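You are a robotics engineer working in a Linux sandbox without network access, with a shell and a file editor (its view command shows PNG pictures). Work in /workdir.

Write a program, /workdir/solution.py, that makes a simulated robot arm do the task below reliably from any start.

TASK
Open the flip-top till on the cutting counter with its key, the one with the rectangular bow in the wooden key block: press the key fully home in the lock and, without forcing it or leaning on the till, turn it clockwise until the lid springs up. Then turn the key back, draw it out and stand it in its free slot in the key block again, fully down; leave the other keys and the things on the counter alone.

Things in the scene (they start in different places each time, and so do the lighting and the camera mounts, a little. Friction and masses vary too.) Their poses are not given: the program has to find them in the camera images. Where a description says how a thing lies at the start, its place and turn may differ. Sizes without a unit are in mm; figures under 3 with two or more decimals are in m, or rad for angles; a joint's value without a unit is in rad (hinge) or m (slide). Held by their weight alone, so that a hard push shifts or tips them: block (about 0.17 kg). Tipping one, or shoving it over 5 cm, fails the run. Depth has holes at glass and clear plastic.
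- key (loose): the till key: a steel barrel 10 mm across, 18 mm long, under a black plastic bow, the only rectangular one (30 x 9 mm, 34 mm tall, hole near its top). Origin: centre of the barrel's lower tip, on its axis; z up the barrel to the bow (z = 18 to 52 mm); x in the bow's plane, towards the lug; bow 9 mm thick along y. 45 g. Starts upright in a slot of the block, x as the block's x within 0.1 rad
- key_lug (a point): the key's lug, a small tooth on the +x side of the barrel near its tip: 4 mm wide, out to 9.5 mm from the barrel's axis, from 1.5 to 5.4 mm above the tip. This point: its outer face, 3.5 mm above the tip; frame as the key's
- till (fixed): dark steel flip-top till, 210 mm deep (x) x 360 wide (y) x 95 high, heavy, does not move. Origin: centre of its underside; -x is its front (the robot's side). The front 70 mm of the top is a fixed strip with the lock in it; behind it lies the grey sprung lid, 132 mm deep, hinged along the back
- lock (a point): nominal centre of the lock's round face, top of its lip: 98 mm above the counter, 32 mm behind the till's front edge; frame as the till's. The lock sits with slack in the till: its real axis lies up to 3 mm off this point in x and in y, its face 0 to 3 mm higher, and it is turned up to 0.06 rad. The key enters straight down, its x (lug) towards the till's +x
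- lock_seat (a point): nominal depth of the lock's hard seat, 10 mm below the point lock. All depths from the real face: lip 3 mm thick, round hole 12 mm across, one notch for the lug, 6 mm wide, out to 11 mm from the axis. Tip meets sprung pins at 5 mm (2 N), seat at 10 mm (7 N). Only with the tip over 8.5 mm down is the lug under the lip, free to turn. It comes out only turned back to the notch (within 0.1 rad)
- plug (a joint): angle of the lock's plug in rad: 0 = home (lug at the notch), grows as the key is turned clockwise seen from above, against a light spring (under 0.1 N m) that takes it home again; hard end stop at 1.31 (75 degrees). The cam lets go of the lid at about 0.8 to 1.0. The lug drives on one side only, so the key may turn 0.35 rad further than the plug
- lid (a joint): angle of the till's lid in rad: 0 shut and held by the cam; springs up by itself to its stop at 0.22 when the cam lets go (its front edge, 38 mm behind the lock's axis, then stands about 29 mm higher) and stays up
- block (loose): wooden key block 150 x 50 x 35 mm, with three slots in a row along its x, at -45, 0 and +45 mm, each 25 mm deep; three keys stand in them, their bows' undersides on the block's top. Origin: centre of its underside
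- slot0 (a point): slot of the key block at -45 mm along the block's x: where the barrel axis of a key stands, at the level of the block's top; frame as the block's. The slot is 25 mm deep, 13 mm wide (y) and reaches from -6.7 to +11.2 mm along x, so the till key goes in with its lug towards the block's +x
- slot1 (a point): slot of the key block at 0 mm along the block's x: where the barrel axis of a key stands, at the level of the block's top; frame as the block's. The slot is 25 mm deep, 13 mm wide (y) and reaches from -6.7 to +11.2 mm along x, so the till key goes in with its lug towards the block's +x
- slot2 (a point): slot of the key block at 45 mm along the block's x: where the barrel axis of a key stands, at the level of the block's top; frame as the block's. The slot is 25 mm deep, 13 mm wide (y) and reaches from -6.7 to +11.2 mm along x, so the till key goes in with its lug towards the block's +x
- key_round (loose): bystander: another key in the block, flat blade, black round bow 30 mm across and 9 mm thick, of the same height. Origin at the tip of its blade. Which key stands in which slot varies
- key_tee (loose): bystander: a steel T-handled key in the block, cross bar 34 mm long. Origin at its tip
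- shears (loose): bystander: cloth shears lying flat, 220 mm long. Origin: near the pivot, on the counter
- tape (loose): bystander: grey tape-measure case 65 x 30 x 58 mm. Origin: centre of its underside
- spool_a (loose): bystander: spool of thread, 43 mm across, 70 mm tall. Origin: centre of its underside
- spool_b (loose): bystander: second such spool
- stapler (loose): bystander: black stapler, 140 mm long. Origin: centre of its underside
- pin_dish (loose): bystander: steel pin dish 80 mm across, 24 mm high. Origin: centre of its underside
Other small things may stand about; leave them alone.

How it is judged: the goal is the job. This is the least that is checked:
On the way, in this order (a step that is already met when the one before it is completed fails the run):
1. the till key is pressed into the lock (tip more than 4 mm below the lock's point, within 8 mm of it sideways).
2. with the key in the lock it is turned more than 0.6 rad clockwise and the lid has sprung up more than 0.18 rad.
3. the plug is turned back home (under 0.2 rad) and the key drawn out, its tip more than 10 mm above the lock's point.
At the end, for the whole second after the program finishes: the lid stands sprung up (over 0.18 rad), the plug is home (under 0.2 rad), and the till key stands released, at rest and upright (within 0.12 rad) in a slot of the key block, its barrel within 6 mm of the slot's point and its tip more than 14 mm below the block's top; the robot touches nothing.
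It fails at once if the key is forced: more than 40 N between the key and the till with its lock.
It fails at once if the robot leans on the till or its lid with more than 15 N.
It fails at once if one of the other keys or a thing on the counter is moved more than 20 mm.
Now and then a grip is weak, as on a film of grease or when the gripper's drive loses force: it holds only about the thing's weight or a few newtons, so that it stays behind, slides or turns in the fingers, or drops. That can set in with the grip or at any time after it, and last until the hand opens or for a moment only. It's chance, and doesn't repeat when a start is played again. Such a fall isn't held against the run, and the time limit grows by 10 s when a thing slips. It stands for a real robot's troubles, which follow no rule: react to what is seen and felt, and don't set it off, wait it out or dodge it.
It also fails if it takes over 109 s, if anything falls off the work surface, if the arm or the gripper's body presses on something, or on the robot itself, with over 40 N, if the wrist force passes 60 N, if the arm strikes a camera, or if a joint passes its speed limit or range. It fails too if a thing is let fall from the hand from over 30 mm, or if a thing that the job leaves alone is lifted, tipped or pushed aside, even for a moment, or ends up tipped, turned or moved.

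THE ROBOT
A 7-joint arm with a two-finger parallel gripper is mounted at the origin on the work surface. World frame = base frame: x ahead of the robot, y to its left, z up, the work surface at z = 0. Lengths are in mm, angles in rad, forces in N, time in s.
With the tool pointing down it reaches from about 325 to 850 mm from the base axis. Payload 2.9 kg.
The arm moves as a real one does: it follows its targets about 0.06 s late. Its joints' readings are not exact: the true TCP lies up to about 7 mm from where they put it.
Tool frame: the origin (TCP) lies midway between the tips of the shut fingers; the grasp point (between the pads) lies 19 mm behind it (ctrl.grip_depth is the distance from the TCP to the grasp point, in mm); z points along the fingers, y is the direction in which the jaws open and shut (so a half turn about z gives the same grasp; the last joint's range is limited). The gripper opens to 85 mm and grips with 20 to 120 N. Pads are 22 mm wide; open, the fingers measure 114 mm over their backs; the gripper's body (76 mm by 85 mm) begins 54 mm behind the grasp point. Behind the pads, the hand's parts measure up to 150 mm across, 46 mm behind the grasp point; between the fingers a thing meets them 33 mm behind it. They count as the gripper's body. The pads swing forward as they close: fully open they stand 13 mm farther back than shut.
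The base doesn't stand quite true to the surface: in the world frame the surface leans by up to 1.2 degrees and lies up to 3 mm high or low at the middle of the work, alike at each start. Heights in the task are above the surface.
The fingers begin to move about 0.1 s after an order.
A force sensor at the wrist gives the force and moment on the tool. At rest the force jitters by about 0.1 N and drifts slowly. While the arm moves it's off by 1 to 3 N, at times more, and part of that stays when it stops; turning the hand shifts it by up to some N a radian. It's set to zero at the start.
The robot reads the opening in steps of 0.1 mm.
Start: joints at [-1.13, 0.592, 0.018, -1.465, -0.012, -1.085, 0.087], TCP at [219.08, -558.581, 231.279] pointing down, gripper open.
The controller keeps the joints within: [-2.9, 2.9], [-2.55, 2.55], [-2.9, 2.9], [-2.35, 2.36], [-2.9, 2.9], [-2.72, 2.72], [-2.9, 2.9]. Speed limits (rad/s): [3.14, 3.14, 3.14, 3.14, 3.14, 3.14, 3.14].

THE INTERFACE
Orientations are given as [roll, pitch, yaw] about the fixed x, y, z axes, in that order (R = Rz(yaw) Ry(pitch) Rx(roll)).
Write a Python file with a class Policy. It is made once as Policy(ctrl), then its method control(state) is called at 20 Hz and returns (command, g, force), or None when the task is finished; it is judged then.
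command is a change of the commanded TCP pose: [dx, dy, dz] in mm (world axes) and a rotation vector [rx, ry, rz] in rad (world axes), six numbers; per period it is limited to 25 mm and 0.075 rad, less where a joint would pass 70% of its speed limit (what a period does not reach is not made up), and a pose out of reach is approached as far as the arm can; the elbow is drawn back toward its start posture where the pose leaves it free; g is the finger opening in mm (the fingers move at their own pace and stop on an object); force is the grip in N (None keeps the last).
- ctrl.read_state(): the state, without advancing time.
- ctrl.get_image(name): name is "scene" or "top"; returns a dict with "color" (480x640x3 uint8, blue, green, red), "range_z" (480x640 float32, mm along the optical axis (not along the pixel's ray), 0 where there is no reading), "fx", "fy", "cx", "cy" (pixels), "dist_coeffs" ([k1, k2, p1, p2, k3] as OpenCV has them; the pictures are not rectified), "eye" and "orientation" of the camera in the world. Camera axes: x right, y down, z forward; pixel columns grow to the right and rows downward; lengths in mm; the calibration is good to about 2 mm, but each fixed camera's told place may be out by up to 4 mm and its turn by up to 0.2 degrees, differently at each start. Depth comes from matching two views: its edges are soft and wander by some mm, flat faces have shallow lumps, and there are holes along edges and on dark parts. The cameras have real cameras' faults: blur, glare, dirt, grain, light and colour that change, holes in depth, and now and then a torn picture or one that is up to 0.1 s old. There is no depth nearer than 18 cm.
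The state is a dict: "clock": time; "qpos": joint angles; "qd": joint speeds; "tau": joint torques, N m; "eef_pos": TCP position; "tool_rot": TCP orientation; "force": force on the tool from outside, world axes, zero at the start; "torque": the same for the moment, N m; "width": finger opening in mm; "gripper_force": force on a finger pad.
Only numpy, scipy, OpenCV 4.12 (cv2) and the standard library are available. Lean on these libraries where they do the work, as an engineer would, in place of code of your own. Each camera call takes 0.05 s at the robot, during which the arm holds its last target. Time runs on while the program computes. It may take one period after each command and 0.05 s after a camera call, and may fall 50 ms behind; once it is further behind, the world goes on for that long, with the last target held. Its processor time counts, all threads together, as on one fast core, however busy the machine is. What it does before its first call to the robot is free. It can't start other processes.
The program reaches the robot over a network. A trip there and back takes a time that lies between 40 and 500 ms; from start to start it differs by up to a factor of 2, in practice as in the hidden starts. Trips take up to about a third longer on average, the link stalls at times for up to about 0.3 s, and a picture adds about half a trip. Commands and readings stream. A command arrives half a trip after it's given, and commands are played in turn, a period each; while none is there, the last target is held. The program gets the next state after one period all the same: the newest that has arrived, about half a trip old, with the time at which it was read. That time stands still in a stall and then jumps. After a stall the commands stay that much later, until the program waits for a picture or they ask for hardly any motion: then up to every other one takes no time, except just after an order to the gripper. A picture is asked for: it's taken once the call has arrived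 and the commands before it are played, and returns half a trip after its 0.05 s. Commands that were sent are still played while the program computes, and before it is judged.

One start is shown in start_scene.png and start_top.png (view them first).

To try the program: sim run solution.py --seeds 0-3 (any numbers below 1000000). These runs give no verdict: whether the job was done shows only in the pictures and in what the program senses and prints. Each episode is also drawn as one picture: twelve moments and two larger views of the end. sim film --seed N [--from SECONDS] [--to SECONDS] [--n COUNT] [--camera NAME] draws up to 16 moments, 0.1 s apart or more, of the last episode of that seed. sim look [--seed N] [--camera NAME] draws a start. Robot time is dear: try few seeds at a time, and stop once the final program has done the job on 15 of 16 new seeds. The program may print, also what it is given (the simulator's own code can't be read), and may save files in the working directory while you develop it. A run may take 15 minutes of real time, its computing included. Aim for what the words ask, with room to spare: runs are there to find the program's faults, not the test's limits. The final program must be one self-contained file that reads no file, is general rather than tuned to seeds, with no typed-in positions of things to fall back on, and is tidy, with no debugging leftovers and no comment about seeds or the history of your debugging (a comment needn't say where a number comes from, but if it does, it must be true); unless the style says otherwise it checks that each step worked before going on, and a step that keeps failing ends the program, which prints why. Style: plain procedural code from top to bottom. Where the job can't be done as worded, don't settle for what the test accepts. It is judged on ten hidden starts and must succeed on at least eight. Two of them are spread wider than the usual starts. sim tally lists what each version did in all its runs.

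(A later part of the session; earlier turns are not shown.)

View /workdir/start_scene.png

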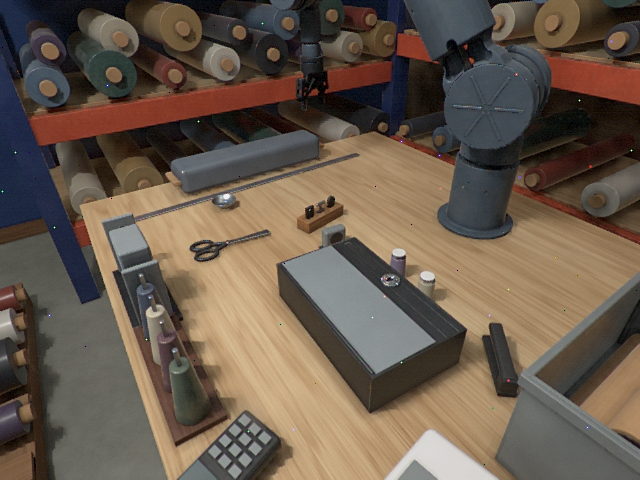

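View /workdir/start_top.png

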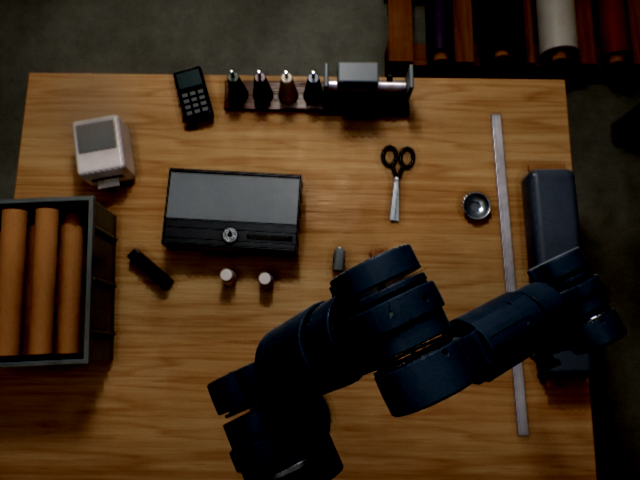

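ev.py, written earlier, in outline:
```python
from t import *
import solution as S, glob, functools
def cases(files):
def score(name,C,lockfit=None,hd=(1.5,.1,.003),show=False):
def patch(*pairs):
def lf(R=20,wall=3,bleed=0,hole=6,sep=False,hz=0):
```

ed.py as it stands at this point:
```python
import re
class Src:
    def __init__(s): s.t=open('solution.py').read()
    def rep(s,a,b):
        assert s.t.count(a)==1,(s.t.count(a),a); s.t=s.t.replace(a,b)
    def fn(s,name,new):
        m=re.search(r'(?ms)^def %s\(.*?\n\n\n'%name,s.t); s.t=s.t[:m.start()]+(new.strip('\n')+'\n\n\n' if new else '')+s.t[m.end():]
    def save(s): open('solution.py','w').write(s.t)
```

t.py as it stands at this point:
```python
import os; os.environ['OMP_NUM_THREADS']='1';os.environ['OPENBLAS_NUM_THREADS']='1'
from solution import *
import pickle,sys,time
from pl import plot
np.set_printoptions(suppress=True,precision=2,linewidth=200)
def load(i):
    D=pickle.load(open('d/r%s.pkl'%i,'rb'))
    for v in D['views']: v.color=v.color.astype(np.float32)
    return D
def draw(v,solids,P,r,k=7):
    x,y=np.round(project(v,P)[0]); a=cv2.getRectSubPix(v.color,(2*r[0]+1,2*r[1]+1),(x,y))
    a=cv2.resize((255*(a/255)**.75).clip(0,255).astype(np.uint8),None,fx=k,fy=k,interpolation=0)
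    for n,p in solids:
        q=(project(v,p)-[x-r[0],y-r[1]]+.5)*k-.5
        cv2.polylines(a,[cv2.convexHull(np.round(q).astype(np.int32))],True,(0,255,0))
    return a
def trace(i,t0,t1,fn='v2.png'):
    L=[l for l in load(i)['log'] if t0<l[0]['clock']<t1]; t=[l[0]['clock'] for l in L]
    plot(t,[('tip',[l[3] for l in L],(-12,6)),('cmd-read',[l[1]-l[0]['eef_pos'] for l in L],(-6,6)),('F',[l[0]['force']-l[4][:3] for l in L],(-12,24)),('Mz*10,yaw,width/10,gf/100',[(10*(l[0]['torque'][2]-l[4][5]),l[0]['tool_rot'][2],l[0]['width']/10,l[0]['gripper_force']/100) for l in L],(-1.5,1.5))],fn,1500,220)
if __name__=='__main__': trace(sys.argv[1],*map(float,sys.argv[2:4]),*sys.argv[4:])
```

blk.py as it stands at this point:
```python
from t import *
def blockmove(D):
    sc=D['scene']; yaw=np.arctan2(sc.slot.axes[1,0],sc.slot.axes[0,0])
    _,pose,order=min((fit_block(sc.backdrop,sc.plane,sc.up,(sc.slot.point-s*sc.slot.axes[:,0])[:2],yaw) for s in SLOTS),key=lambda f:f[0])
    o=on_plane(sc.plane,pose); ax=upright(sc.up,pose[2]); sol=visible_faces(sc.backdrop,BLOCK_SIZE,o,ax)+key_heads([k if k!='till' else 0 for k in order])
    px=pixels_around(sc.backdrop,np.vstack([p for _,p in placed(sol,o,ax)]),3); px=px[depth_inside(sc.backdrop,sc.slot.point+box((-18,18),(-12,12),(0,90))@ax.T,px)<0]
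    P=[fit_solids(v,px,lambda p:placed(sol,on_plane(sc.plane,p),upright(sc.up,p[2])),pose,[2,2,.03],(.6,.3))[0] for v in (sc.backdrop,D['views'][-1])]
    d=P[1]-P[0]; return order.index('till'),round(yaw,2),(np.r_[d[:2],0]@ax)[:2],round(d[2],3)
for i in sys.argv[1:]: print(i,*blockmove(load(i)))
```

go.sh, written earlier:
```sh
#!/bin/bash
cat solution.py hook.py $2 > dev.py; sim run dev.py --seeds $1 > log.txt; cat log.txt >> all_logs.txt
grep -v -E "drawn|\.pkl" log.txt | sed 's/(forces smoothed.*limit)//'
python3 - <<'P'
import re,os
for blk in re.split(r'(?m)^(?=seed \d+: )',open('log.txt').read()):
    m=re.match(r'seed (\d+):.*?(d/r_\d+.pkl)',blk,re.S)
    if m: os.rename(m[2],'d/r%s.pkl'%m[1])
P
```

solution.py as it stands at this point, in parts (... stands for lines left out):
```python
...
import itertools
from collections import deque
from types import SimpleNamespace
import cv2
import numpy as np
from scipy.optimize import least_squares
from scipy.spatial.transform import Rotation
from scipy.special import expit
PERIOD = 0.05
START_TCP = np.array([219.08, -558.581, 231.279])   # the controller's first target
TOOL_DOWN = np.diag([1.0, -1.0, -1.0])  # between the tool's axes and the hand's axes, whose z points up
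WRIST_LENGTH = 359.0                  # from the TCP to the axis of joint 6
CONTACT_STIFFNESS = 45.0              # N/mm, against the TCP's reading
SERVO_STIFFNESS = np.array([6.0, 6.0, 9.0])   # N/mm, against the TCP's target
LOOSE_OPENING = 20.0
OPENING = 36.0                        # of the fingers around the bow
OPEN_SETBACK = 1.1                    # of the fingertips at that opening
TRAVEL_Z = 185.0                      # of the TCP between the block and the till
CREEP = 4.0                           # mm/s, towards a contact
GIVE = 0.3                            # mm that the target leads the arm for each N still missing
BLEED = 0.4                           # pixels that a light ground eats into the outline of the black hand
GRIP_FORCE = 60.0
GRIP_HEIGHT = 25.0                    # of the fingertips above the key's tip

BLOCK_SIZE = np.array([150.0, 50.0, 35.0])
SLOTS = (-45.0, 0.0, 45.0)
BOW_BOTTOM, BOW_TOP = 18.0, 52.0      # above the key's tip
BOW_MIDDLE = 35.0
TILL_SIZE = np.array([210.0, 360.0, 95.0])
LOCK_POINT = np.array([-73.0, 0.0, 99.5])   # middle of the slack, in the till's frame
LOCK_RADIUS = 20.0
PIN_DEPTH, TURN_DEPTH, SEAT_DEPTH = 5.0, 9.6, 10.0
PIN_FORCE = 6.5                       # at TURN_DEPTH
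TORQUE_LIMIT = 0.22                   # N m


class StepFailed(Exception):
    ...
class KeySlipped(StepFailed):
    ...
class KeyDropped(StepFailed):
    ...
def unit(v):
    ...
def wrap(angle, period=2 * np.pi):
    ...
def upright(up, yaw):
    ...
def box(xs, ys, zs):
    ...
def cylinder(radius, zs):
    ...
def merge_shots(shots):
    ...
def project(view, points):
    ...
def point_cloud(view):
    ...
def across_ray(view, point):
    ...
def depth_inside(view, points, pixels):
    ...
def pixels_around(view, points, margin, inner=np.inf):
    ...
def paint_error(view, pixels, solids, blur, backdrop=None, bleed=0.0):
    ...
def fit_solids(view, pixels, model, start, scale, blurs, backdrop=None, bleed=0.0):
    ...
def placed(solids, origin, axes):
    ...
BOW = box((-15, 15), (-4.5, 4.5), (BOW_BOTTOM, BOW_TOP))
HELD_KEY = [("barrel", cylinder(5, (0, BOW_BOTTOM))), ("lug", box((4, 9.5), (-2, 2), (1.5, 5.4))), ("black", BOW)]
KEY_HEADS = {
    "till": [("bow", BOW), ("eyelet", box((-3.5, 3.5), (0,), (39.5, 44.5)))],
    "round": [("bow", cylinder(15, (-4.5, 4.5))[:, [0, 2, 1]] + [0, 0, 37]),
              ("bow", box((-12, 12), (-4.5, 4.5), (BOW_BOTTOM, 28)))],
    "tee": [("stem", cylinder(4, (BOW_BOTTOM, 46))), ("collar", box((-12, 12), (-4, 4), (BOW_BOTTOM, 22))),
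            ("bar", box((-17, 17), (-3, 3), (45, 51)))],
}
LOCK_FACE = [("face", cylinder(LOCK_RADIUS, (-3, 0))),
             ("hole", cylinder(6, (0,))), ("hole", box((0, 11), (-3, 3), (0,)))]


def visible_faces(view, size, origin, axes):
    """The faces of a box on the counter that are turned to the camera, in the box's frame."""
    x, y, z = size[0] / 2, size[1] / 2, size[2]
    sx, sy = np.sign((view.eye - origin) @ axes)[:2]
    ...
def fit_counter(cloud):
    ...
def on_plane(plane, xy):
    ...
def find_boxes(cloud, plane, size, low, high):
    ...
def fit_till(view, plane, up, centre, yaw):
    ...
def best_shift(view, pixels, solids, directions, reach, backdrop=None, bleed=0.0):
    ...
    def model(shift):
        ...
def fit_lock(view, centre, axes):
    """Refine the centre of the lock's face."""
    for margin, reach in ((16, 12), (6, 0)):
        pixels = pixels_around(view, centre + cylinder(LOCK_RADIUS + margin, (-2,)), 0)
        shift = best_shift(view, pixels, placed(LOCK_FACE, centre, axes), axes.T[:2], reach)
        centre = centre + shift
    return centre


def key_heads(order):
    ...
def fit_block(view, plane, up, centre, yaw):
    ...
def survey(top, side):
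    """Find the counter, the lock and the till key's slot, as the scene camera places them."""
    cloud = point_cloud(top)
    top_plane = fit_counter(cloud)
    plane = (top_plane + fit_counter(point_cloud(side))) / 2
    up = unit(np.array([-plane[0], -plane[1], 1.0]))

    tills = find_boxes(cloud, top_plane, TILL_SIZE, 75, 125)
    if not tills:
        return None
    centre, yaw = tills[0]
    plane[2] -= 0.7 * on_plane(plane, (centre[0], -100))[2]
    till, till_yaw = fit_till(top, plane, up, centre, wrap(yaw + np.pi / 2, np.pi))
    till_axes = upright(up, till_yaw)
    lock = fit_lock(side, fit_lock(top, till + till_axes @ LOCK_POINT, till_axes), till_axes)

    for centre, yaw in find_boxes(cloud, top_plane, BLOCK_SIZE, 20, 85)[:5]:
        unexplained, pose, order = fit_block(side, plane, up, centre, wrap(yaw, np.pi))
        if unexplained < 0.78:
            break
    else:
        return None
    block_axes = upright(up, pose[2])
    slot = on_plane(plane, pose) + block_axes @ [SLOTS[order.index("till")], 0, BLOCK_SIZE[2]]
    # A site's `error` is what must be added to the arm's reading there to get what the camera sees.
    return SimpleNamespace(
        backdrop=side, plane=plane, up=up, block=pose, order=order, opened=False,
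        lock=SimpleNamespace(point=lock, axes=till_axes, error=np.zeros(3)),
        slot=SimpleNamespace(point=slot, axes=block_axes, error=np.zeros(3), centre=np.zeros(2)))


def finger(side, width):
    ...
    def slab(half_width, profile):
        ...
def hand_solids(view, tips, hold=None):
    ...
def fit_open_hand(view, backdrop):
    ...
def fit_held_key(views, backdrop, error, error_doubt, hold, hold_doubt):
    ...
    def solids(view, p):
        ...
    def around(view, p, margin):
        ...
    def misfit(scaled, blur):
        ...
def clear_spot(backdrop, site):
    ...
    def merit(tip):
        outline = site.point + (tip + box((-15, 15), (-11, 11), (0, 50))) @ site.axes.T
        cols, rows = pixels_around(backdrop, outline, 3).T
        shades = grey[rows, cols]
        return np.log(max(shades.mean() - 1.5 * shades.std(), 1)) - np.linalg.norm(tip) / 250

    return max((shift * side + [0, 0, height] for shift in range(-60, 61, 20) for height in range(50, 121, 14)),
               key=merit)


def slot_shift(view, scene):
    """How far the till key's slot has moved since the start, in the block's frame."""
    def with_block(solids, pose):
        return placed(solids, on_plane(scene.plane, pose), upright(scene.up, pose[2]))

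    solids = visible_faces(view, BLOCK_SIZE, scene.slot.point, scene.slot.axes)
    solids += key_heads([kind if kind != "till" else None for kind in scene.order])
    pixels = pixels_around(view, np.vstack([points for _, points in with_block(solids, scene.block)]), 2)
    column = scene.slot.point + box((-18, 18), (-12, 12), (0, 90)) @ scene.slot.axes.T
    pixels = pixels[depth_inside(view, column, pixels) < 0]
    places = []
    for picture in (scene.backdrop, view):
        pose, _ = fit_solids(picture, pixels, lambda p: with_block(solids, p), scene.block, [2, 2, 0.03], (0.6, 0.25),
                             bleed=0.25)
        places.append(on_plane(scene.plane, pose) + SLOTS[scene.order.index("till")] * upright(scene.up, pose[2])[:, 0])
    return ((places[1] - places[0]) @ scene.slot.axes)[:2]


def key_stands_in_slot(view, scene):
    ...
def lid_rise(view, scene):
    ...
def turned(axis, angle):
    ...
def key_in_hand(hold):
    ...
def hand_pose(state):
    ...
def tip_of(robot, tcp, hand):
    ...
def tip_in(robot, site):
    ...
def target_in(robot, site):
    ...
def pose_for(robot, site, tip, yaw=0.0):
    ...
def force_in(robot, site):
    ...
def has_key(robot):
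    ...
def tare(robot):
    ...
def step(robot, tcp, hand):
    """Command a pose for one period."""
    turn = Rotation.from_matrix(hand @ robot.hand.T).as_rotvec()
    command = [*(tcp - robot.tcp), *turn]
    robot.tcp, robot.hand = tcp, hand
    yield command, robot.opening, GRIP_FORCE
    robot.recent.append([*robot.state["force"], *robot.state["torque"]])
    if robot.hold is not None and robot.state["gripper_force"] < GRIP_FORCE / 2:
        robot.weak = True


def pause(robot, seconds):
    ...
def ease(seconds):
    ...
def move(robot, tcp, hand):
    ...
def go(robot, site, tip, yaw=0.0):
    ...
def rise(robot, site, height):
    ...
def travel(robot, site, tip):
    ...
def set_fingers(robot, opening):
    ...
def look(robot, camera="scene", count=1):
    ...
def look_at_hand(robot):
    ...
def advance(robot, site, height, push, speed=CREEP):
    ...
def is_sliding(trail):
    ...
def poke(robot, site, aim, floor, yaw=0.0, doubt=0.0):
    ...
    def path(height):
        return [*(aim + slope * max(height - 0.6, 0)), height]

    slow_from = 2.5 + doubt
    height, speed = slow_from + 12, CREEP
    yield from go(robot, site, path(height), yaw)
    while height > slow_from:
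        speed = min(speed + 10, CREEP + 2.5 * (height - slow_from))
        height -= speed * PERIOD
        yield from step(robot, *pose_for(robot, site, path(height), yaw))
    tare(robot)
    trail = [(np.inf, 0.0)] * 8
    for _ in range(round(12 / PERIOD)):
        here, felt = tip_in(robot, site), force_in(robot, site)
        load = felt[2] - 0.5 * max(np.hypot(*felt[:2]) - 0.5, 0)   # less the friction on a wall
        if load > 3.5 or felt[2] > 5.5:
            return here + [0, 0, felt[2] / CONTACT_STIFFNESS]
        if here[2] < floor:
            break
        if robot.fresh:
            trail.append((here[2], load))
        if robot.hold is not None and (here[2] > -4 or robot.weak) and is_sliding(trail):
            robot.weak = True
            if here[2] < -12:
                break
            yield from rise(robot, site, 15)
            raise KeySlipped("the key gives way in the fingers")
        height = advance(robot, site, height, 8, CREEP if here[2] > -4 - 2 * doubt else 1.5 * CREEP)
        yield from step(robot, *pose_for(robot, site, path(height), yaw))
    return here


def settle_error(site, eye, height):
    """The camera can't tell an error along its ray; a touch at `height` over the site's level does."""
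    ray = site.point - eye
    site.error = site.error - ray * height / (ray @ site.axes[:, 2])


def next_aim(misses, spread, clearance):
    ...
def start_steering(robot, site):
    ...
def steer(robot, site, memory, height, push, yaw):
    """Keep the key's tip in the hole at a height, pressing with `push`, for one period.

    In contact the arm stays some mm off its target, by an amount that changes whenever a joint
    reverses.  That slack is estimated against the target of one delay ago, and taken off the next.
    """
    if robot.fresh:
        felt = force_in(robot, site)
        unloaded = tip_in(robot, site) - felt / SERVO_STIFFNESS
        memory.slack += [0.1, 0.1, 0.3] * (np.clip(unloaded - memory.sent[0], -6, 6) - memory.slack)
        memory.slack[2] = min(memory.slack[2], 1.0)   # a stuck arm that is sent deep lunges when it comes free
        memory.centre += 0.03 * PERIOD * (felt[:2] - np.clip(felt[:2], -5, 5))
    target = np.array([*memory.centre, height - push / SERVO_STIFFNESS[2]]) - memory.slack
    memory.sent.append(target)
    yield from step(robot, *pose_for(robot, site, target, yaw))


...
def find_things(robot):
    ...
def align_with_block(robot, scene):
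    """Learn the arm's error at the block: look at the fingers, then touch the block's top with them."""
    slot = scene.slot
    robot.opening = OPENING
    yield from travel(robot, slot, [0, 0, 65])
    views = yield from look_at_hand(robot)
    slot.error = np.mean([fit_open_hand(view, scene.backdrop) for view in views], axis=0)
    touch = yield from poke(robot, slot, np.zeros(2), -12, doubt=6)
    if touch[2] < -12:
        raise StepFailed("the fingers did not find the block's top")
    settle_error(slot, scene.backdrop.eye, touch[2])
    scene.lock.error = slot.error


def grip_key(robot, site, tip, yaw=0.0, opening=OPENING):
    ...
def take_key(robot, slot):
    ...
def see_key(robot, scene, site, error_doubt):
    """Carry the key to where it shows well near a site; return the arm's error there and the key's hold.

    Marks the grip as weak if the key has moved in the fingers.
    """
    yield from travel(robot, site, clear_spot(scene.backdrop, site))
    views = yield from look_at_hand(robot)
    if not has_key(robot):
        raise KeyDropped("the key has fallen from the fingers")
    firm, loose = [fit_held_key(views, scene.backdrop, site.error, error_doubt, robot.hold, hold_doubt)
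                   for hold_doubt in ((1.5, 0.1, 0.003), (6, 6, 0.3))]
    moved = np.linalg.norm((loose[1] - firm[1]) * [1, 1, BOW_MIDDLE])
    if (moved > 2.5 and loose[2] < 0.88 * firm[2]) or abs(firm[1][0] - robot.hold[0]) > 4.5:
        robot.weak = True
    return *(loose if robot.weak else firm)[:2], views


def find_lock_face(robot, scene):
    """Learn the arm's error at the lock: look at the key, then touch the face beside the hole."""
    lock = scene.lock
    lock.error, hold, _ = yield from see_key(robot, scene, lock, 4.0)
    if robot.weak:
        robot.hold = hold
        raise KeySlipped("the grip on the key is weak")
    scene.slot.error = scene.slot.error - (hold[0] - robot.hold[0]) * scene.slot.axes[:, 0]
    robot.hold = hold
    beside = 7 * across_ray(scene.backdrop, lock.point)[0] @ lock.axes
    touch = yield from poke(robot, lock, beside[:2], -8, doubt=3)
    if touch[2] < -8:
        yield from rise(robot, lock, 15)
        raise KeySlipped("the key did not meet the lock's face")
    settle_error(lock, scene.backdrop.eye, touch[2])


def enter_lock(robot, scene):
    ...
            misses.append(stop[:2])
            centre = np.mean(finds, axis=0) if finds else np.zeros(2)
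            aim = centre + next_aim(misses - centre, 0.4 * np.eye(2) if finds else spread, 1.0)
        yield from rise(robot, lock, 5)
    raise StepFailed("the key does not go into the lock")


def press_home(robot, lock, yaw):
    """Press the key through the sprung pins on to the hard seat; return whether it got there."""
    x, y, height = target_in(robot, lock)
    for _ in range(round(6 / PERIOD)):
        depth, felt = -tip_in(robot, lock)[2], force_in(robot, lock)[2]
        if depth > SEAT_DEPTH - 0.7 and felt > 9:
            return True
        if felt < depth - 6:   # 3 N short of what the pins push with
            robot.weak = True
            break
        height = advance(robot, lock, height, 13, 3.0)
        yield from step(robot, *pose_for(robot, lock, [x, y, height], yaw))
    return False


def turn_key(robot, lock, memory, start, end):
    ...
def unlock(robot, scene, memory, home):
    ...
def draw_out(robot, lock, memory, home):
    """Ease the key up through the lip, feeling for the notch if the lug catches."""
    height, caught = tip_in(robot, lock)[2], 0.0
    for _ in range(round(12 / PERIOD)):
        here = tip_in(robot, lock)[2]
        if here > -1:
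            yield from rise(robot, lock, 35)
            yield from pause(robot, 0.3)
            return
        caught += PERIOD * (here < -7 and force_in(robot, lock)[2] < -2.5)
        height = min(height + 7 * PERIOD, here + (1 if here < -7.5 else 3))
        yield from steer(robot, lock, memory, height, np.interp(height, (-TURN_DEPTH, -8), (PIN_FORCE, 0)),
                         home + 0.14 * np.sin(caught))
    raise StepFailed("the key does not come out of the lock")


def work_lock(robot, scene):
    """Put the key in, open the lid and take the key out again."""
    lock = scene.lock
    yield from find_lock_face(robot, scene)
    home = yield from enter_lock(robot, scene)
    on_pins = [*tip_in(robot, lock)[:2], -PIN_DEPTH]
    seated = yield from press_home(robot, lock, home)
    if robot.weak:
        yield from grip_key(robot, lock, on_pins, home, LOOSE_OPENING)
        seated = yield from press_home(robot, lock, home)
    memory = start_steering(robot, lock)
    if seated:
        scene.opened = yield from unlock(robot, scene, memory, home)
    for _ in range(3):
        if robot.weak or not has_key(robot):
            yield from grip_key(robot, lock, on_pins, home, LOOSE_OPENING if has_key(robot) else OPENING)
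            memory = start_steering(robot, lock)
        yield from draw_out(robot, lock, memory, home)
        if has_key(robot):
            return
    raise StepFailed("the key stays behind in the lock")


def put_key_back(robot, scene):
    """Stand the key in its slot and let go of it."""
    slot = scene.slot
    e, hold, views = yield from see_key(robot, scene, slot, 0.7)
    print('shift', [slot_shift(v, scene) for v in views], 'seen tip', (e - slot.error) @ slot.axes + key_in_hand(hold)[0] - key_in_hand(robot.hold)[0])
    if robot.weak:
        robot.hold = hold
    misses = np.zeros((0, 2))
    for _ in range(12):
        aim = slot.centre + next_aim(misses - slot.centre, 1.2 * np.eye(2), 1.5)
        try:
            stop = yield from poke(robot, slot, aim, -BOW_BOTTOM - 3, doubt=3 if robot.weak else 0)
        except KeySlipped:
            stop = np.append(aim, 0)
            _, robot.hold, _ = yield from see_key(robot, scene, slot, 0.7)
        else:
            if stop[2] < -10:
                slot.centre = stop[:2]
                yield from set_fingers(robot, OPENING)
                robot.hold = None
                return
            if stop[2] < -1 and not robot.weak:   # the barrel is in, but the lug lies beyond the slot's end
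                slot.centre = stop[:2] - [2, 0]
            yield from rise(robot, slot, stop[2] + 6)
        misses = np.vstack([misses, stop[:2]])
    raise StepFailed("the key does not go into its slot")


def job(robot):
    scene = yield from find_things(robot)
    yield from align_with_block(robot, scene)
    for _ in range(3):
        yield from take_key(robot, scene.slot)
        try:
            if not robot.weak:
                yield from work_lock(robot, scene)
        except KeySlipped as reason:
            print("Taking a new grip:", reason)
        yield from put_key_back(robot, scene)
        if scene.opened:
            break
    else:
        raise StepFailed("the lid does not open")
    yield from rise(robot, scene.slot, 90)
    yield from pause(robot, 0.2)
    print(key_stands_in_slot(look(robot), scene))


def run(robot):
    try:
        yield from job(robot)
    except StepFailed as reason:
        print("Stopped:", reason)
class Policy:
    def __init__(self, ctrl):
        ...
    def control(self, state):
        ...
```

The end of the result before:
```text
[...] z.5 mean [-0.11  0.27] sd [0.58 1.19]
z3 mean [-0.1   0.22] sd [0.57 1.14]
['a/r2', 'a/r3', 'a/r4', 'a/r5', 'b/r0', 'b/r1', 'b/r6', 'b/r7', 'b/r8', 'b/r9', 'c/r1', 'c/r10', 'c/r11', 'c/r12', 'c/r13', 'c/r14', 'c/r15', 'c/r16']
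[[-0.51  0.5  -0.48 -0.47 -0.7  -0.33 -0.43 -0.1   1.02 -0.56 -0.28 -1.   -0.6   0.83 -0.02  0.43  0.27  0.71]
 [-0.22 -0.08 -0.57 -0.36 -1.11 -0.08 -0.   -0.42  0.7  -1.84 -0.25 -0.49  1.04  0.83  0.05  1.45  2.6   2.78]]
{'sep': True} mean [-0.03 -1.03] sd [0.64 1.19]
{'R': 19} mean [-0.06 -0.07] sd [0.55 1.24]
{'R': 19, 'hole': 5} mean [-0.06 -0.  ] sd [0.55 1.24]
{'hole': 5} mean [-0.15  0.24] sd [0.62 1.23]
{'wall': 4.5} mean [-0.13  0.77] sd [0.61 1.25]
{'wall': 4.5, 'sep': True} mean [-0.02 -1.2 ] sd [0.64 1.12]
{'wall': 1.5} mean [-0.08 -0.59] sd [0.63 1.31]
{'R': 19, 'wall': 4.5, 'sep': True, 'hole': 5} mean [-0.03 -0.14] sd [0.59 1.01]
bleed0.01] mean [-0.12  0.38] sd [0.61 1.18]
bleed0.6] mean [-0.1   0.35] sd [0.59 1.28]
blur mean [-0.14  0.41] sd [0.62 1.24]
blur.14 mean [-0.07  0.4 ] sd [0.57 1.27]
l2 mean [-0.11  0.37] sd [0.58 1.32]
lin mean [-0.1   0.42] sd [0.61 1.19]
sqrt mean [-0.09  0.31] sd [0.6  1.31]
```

```bash
cd /workdir; cat > ev2.py <<'E'
from ev import *
C=cases(['d/a/r%d.pkl'%i for i in(2,3,4,5)]+['d/b/r%d.pkl'%i for i in(0,1,6,7,8,9)]+sorted(glob.glob('d/c/*.pkl')))
L=lf(R=19,wall=4.5,sep=True,hole=5)
E=score('b',C,L,hd=(1.5,.6,.003)); X=[]
for e,(f,sc,V,hold,el,tcp,top) in zip(E,C):
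    g=lambda v:v.color[300:470,20:300].mean(2)
    sh=cv2.phaseCorrelate(g(sc.backdrop),g(V[1]))[0]; p=L(sc,top); s=across_ray(sc.backdrop,p)[0]; a=np.cross(s,[0,0,-1.]); 
    d=L(SimpleNamespace(lock=sc.lock,backdrop=V[1]),top)-p
    D=pickle.load(open('d/'+f+'.pkl','rb')); st=[l[0] for l in D['log'] if l[0]['clock']<V[1].t+.15][-1]
    er=S.fit_held_key(V,sc.backdrop,el,4,hold,(1.5,.6,.003)); tz=(tcp+er[0]+sc.lock.axes@key_in_hand(er[1])[0]-p)@sc.up
    print(f.ljust(6),e,'img',np.array(sh),'lock',np.array([d@s,d@a]),'spot',(V[1].tcp-tcp).round(),'touch %.1f'%tz,'yaw %.2f'%sc.lock.axes[1,0],st['tau'].round())
    X.append([*sh,d@s,d@a,*(V[1].tcp-tcp),tz,sc.lock.axes[1,0],*st['tau'][:6]])
print(np.corrcoef(np.c_[E,X].T)[:2,2:])
E
python3 ev2.py
```

```text
b mean [-0.04 -0.23] sd [0.58 0.94]
a/r2   [-0.5  -0.51] img [-0.01  0.02] lock [-0.01  0.  ] spot [-12.  11.  79.] touch -2.1 yaw -0.20 [ 22. -30. -21.  38.   4.  -7.  -1.]
a/r3   [ 0.72 -0.78] img [ 0.01 -0.01] lock [0.05 0.26] spot [-13.  10.  51.] touch -0.8 yaw 0.04 [ 22. -20. -21.  35.   4.  -6.  -1.]
a/r4   [-0.33 -0.66] img [0.02 0.  ] lock [ 0.19 -0.05] spot [ 5. -0. 91.] touch -1.4 yaw -0.21 [ 22. -34. -17.  39.  -3.  -7.  -1.]
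a/r5   [-0.37 -0.35] img [ 0.01 -0.  ] lock [-0.13  0.38] spot [ 15. -14.  92.] touch -1.6 yaw -0.11 [ 26. -38.   4.  39.  -5.  -7.   0.]
b/r0   [-0.58 -1.07] img [0.01 0.03] lock [-0.09 -0.05] spot [-14.   8.  49.] touch 1.8 yaw -0.09 [ 22. -29. -22.  36.   4.  -7.  -1.]
b/r1   [-0.45 -0.67] img [0.   0.01] lock [-0.09 -0.01] spot [ 1. -4. 52.] touch -0.4 yaw 0.22 [ 22. -32. -22.  37.   4.  -7.  -1.]
b/r6   [-0.46 -0.41] img [0.02 0.05] lock [-0.19  0.22] spot [-42.  38.  49.] touch 0.8 yaw -0.17 [  3. -34.   6.  39.  -7.  -7.   1.]
b/r7   [ 0.07 -0.99] img [ 0. -0.] lock [ 0.   -0.02] spot [-44.  30.  49.] touch 0.8 yaw -0.13 [-27. -33.   5.  34.  -7.  -7.   1.]
b/r8   [0.91 0.53] img [ 0.01 -0.  ] lock [-0.08 -0.31] spot [ 31. -32.  49.] touch 0.3 yaw 0.14 [ 21. -33. -22.  37.   4.  -7.  -1.]
b/r9   [-0.45 -1.84] img [-0.01 -0.  ] lock [0.03 0.02] spot [-14.  10.  51.] touch -0.6 yaw 0.14 [ -9. -35.   6.  37.  -8.  -7.   1.]
c/r1   [-0.39 -0.79] img [0.01 0.01] lock [-0.07 -0.01] spot [ 2. -5. 53.] touch 0.4 yaw 0.22 [ 22. -32. -22.  37.   4.  -7.  -1.]
c/r10  [-0.97 -0.68] img [-0.02 -0.01] lock [0.09 0.17] spot [-41.  37.  65.] touch -1.1 yaw -0.18 [-24. -49.   6.  27.  -7.  -6.   1.]
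c/r11  [-0.58  0.53] img [ 0.01 -0.07] lock [0.22 0.03] spot [-44.  33.  79.] touch -0.5 yaw -0.23 [ 23. -22. -20.  36.   5.  -7.  -1.]
c/r12  [0.97 0.04] img [-0.01  0.01] lock [0.05 0.01] spot [-25.  20.  49.] touch 1.5 yaw -0.16 [ 22. -25. -21.  35.   4.  -7.  -1.]
c/r13  [ 0.14 -0.41] img [0. 0.] lock [-0.   -0.09] spot [-29.  18.  49.] touch 1.4 yaw -0.12 [ 22. -39. -18.  38.   1.  -7.  -1.]
c/r14  [0.56 0.17] img [ 0.03 -0.02] lock [0.18 0.38] spot [ 15. -20.  64.] touch 1.5 yaw 0.18 [ 17. -39.   9.  38.  -6.  -7.   0.]
c/r15  [0.3  2.25] img [0.01 0.  ] lock [0.03 0.07] spot [-26.  11.  92.] touch 2.7 yaw -0.22 [ 22. -25. -20.  38.  -1.  -7.  -1.]
c/r16  [0.71 1.53] img [-0.01  0.01] lock [ 0.01 -0.02] spot [ 16. -23.  78.] touch 2.9 yaw -0.08 [-24. -38.   6.  37.  -7.  -7.   1.]
[[ 0.17 -0.03  0.1  -0.13  0.37 -0.45 -0.17  0.52  0.2   0.1   0.28 -0.12  0.2   0.13 -0.21]
 [ 0.22 -0.21  0.17 -0.06  0.15 -0.26  0.5   0.55 -0.27  0.09  0.15 -0.11  0.2   0.04 -0.11]]
```

```bash
cd /workdir; python3 - <<'E'
from ed import *
s=Src()
s.fn('slot_shift','')
s.rep("block=pose, order=order, ","")
s.t=re.sub(r"    print\('shift'.*\n","",s.t)
s.rep("e, hold, views = yield","_, hold = yield"); s.rep("_, robot.hold, _ = yield","_, robot.hold = yield"); s.rep("lock.error, hold, _ = yield","lock.error, hold = yield")
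s.rep("return *(loose if robot.weak else firm)[:2], views","return (loose if robot.weak else firm)[:2]")
s.rep("LOCK_RADIUS = 20.0","LOCK_RADIUS = 19.0")
s.rep('''[("face", cylinder(LOCK_RADIUS, (-3, 0))),
             ("hole", cylinder(6, (0,))), ("hole", box((0, 11), (-3, 3), (0,)))]''','''[("rim", cylinder(LOCK_RADIUS, (-4.5, 0))), ("face", cylinder(LOCK_RADIUS, (0,))),
             ("hole", cylinder(5, (0,))), ("hole", box((0, 10), (-2, 2), (0,)))]''')
s.rep("((16, 12), (6, 0))","((17, 12), (7, 0))")
s.fn('settle_error','''
def settle_error(site, ray, height):
    """The camera can't tell an error along its ray to the hand; a touch at `height` over the site does."""
    site.error = site.error - ray * height / (ray @ site.axes[:, 2])
''')
s.rep('''    touch = yield from poke(robot, slot, np.zeros(2)''','''    ray = robot.tcp - scene.backdrop.eye
    touch = yield from poke(robot, slot, np.zeros(2)''')
s.rep("    beside = 7","    ray = robot.tcp - scene.backdrop.eye\n    beside = 7")
s.t=s.t.replace("scene.backdrop.eye, touch[2])","ray, touch[2])")
s.rep("(1.5, 0.1, 0.003)","(1.5, 0.5, 0.003)")
s.rep("    scene.slot.error = scene.slot.error - (hold[0] - robot.hold[0]) * scene.slot.axes[:, 0]\n",'''    # The slot is where the key came from, so a truer hold also tells its place more truly.
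    scene.slot.error = scene.slot.error - (hold[0] - robot.hold[0]) * scene.slot.axes[:, 0]
''')
s.rep("np.linalg.norm(tip) / 250","np.linalg.norm(tip) / 150")
s.rep("> 4.5:\n        robot.weak","> 6:\n        robot.weak")
s.rep('''BLOCK_SIZE[2]]
    # A site''','''BLOCK_SIZE[2]]
    slot += BLOCK_BIAS * np.cross(up, across_ray(side, slot)[0])
    # A site''')
s.rep("GRIP_FORCE = 60.0\n","BLOCK_BIAS = 2.5                      # the block's fitted outline lies about this much too near the camera\nGRIP_FORCE = 60.0\n")
s.rep("8, CREEP if here[2] > -4 - 2 * doubt else 1.5 * CREEP)","8, np.interp(-here[2], (4, 6, 11, 14), (CREEP, 7, 7, 3)))")
s.rep("advance(robot, lock, height, 13, 3.0)","advance(robot, lock, height, 13, CREEP if depth < 7 else 2.0)")
s.rep('''        memory.slack[2] = min(memory.slack[2], 1.0)   # a stuck arm that is sent deep lunges when it comes free
''','''        # The slack can vanish at once, and the arm then lunges to its target: so limit what is made up.
        memory.slack[2] = np.clip(memory.slack[2], -3.1 - max(felt[2] - 18, 0) / SERVO_STIFFNESS[2], 1.0)
''')
s.rep("here + (1 if here < -7.5 else 3))","here + (2 if here < -7.5 else 4))")
s.fn('job','''
def job(robot):
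    scene = yield from find_things(robot)
    yield from align_with_block(robot, scene)
    for _ in range(4):
        yield from take_key(robot, scene.slot)
        try:
            if not scene.opened and not robot.weak:
                yield from work_lock(robot, scene)
        except KeySlipped as reason:
            print("Taking a new grip:", reason)
        yield from put_key_back(robot, scene)
        if scene.opened:
            yield from rise(robot, scene.slot, 90)
            yield from pause(robot, 0.2)
            if any(key_stands_in_slot(look(robot), scene) for _ in range(2)):
                print("The lid is up and the key stands in its slot.")
                return
    raise StepFailed("the key does not stand down in its slot" if scene.opened else "the lid does not open")
''')
s.save()
E
cat > sm.py <<'E'
import re,sys
from t import *
for b in re.split(r'(?m)^(?=seed \d+: )',open('log.txt').read()):
    m=re.match(r'seed (\d+): (.*?)[,)]',b)
    if not m: continue
    pk=re.search(r"\{.*\}",b); seq=''.join({'poke':'p','grip_key':'G','take_key':'T ','press_home':'H','turn_key':'t','draw_out':'D '}.get(w,'') for w in re.findall(r'(?m)^ +[\d.]+ (\w+)',b))
    try:
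        D=load(m[1]); L=[l for l in D['log'] if np.linalg.norm(l[1]-D['scene'].lock.point)<45]; F=np.array([l[0]['force']-l[4][:3] for l in L]); ex='lockF %.0f/%.0f'%(np.linalg.norm(F,axis=1).max(),F[:,2].min())
        w=np.array([l[0]['gripper_force']<35 and 8<l[0]['width']<9.6 for l in D['log']]); ex+=' weak@%s'%[round(D['log'][k][0]['clock']) for k in range(1,len(w)-1) if w[k] and w[k+1] and not w[k-1]]
    except Exception as e: ex=''
    print(m[1],m[2],pk and pk[0],ex,seq,[x.strip()[:70] for x in re.findall(r'(?m)^ +[A-Z].*',b)])
E
./go.sh 15-28 >/dev/null; python3 sm.py; python3 blk.py $(seq 15 28)
```

```text
15 ran (66.88 s {'wrist_N': 23.94, 'joint_speed': 0.34} lockF 18/-13 weak@[16] pGGT ppHttD p ['The lid is up and the key stands in its slot.']
16 ran (66.19 s {'wrist_N': 20.64, 'joint_speed': 0.36} lockF 21/-3 weak@[] pGT ppppHttD p ['The lid is up and the key stands in its slot.']
17 ran (62.63 s {'wrist_N': 43.83, 'joint_speed': 0.32} lockF 45/-2 weak@[] pGT pppHttD p ['The lid is up and the key stands in its slot.']
18 ran (61.66 s {'wrist_N': 40.74, 'joint_speed': 0.4} lockF 43/-2 weak@[] pGT ppHttD p ['The lid is up and the key stands in its slot.']
19 ran (63.94 s {'wrist_N': 41.58, 'joint_speed': 0.35} lockF 43/-2 weak@[] pGT ppHttD p ['The lid is up and the key stands in its slot.']
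20 ran (63.51 s {'wrist_N': 24.96, 'joint_speed': 0.37} lockF 26/-21 weak@[] pGT pppHttD p ['The lid is up and the key stands in its slot.']
21 ran (64.5 s {'wrist_N': 19.17, 'joint_speed': 0.27} lockF 20/-13 weak@[] pGT pppHttD p ['The lid is up and the key stands in its slot.']
22 ran (60.54 s {'wrist_N': 42.08, 'joint_speed': 0.28} lockF 44/-2 weak@[] pGT ppHttD p ['The lid is up and the key stands in its slot.']
23 ran (68.93 s {'wrist_N': 23.18, 'joint_speed': 0.28} lockF 24/-11 weak@[] pGT ppppHttD p ['The lid is up and the key stands in its slot.']
24 ran (66.25 s {'wrist_N': 41.03, 'joint_speed': 0.28} lockF 41/-2 weak@[] pGT ppppHttD p ['The lid is up and the key stands in its slot.']
25 ran (88.4 s {'wrist_N': 40.1, 'joint_speed': 0.38} lockF 41/-2 weak@[38] pGT pGT ppHttD p ['Taking a new grip: the key gives way in the fingers', 'The lid is up and the key stands in its slot.']
26 ran (61.24 s {'wrist_N': 16.2, 'joint_speed': 0.28} lockF 16/-2 weak@[] pGT ppppppppppppppp ['Stopped: the key does not go into the lock']
27 ran (70.58 s {'wrist_N': 42.02, 'joint_speed': 0.29} lockF 43/-2 weak@[] pGT ppppHttD p ['The lid is up and the key stands in its slot.']
28 ran (62.89 s {'wrist_N': 35.94, 'joint_speed': 0.41} lockF 37/-2 weak@[] pGT ppHttD p ['The lid is up and the key stands in its slot.']
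15 0 -0.08 [ 1.16 -0.3 ] 0.014
16 0 0.25 [ 0.74 -1.34] 0.016
17 2 0.07 [ 0.44 -0.1 ] -0.018
18 0 0.28 [-0.24 -1.39] 0.011
19 2 0.02 [0.92 0.64] 0.045
20 2 0.3 [ 1.75 -0.28] -0.008
21 2 -0.25 [ 0.16 -0.33] 0.031
22 2 0.21 [-0.66  5.11] 0.104
23 2 -0.18 [0.23 0.05] -0.01
24 1 -0.24 [ 2.1  -1.13] 0.013
25 0 0.18 [0.78 0.13] 0.006
26 2 -0.21 [-0.65 -4.85] -0.017
27 2 -0.18 [ 0.83 -0.75] 0.013
28 1 0.28 [-0.04  1.09] -0.004
```

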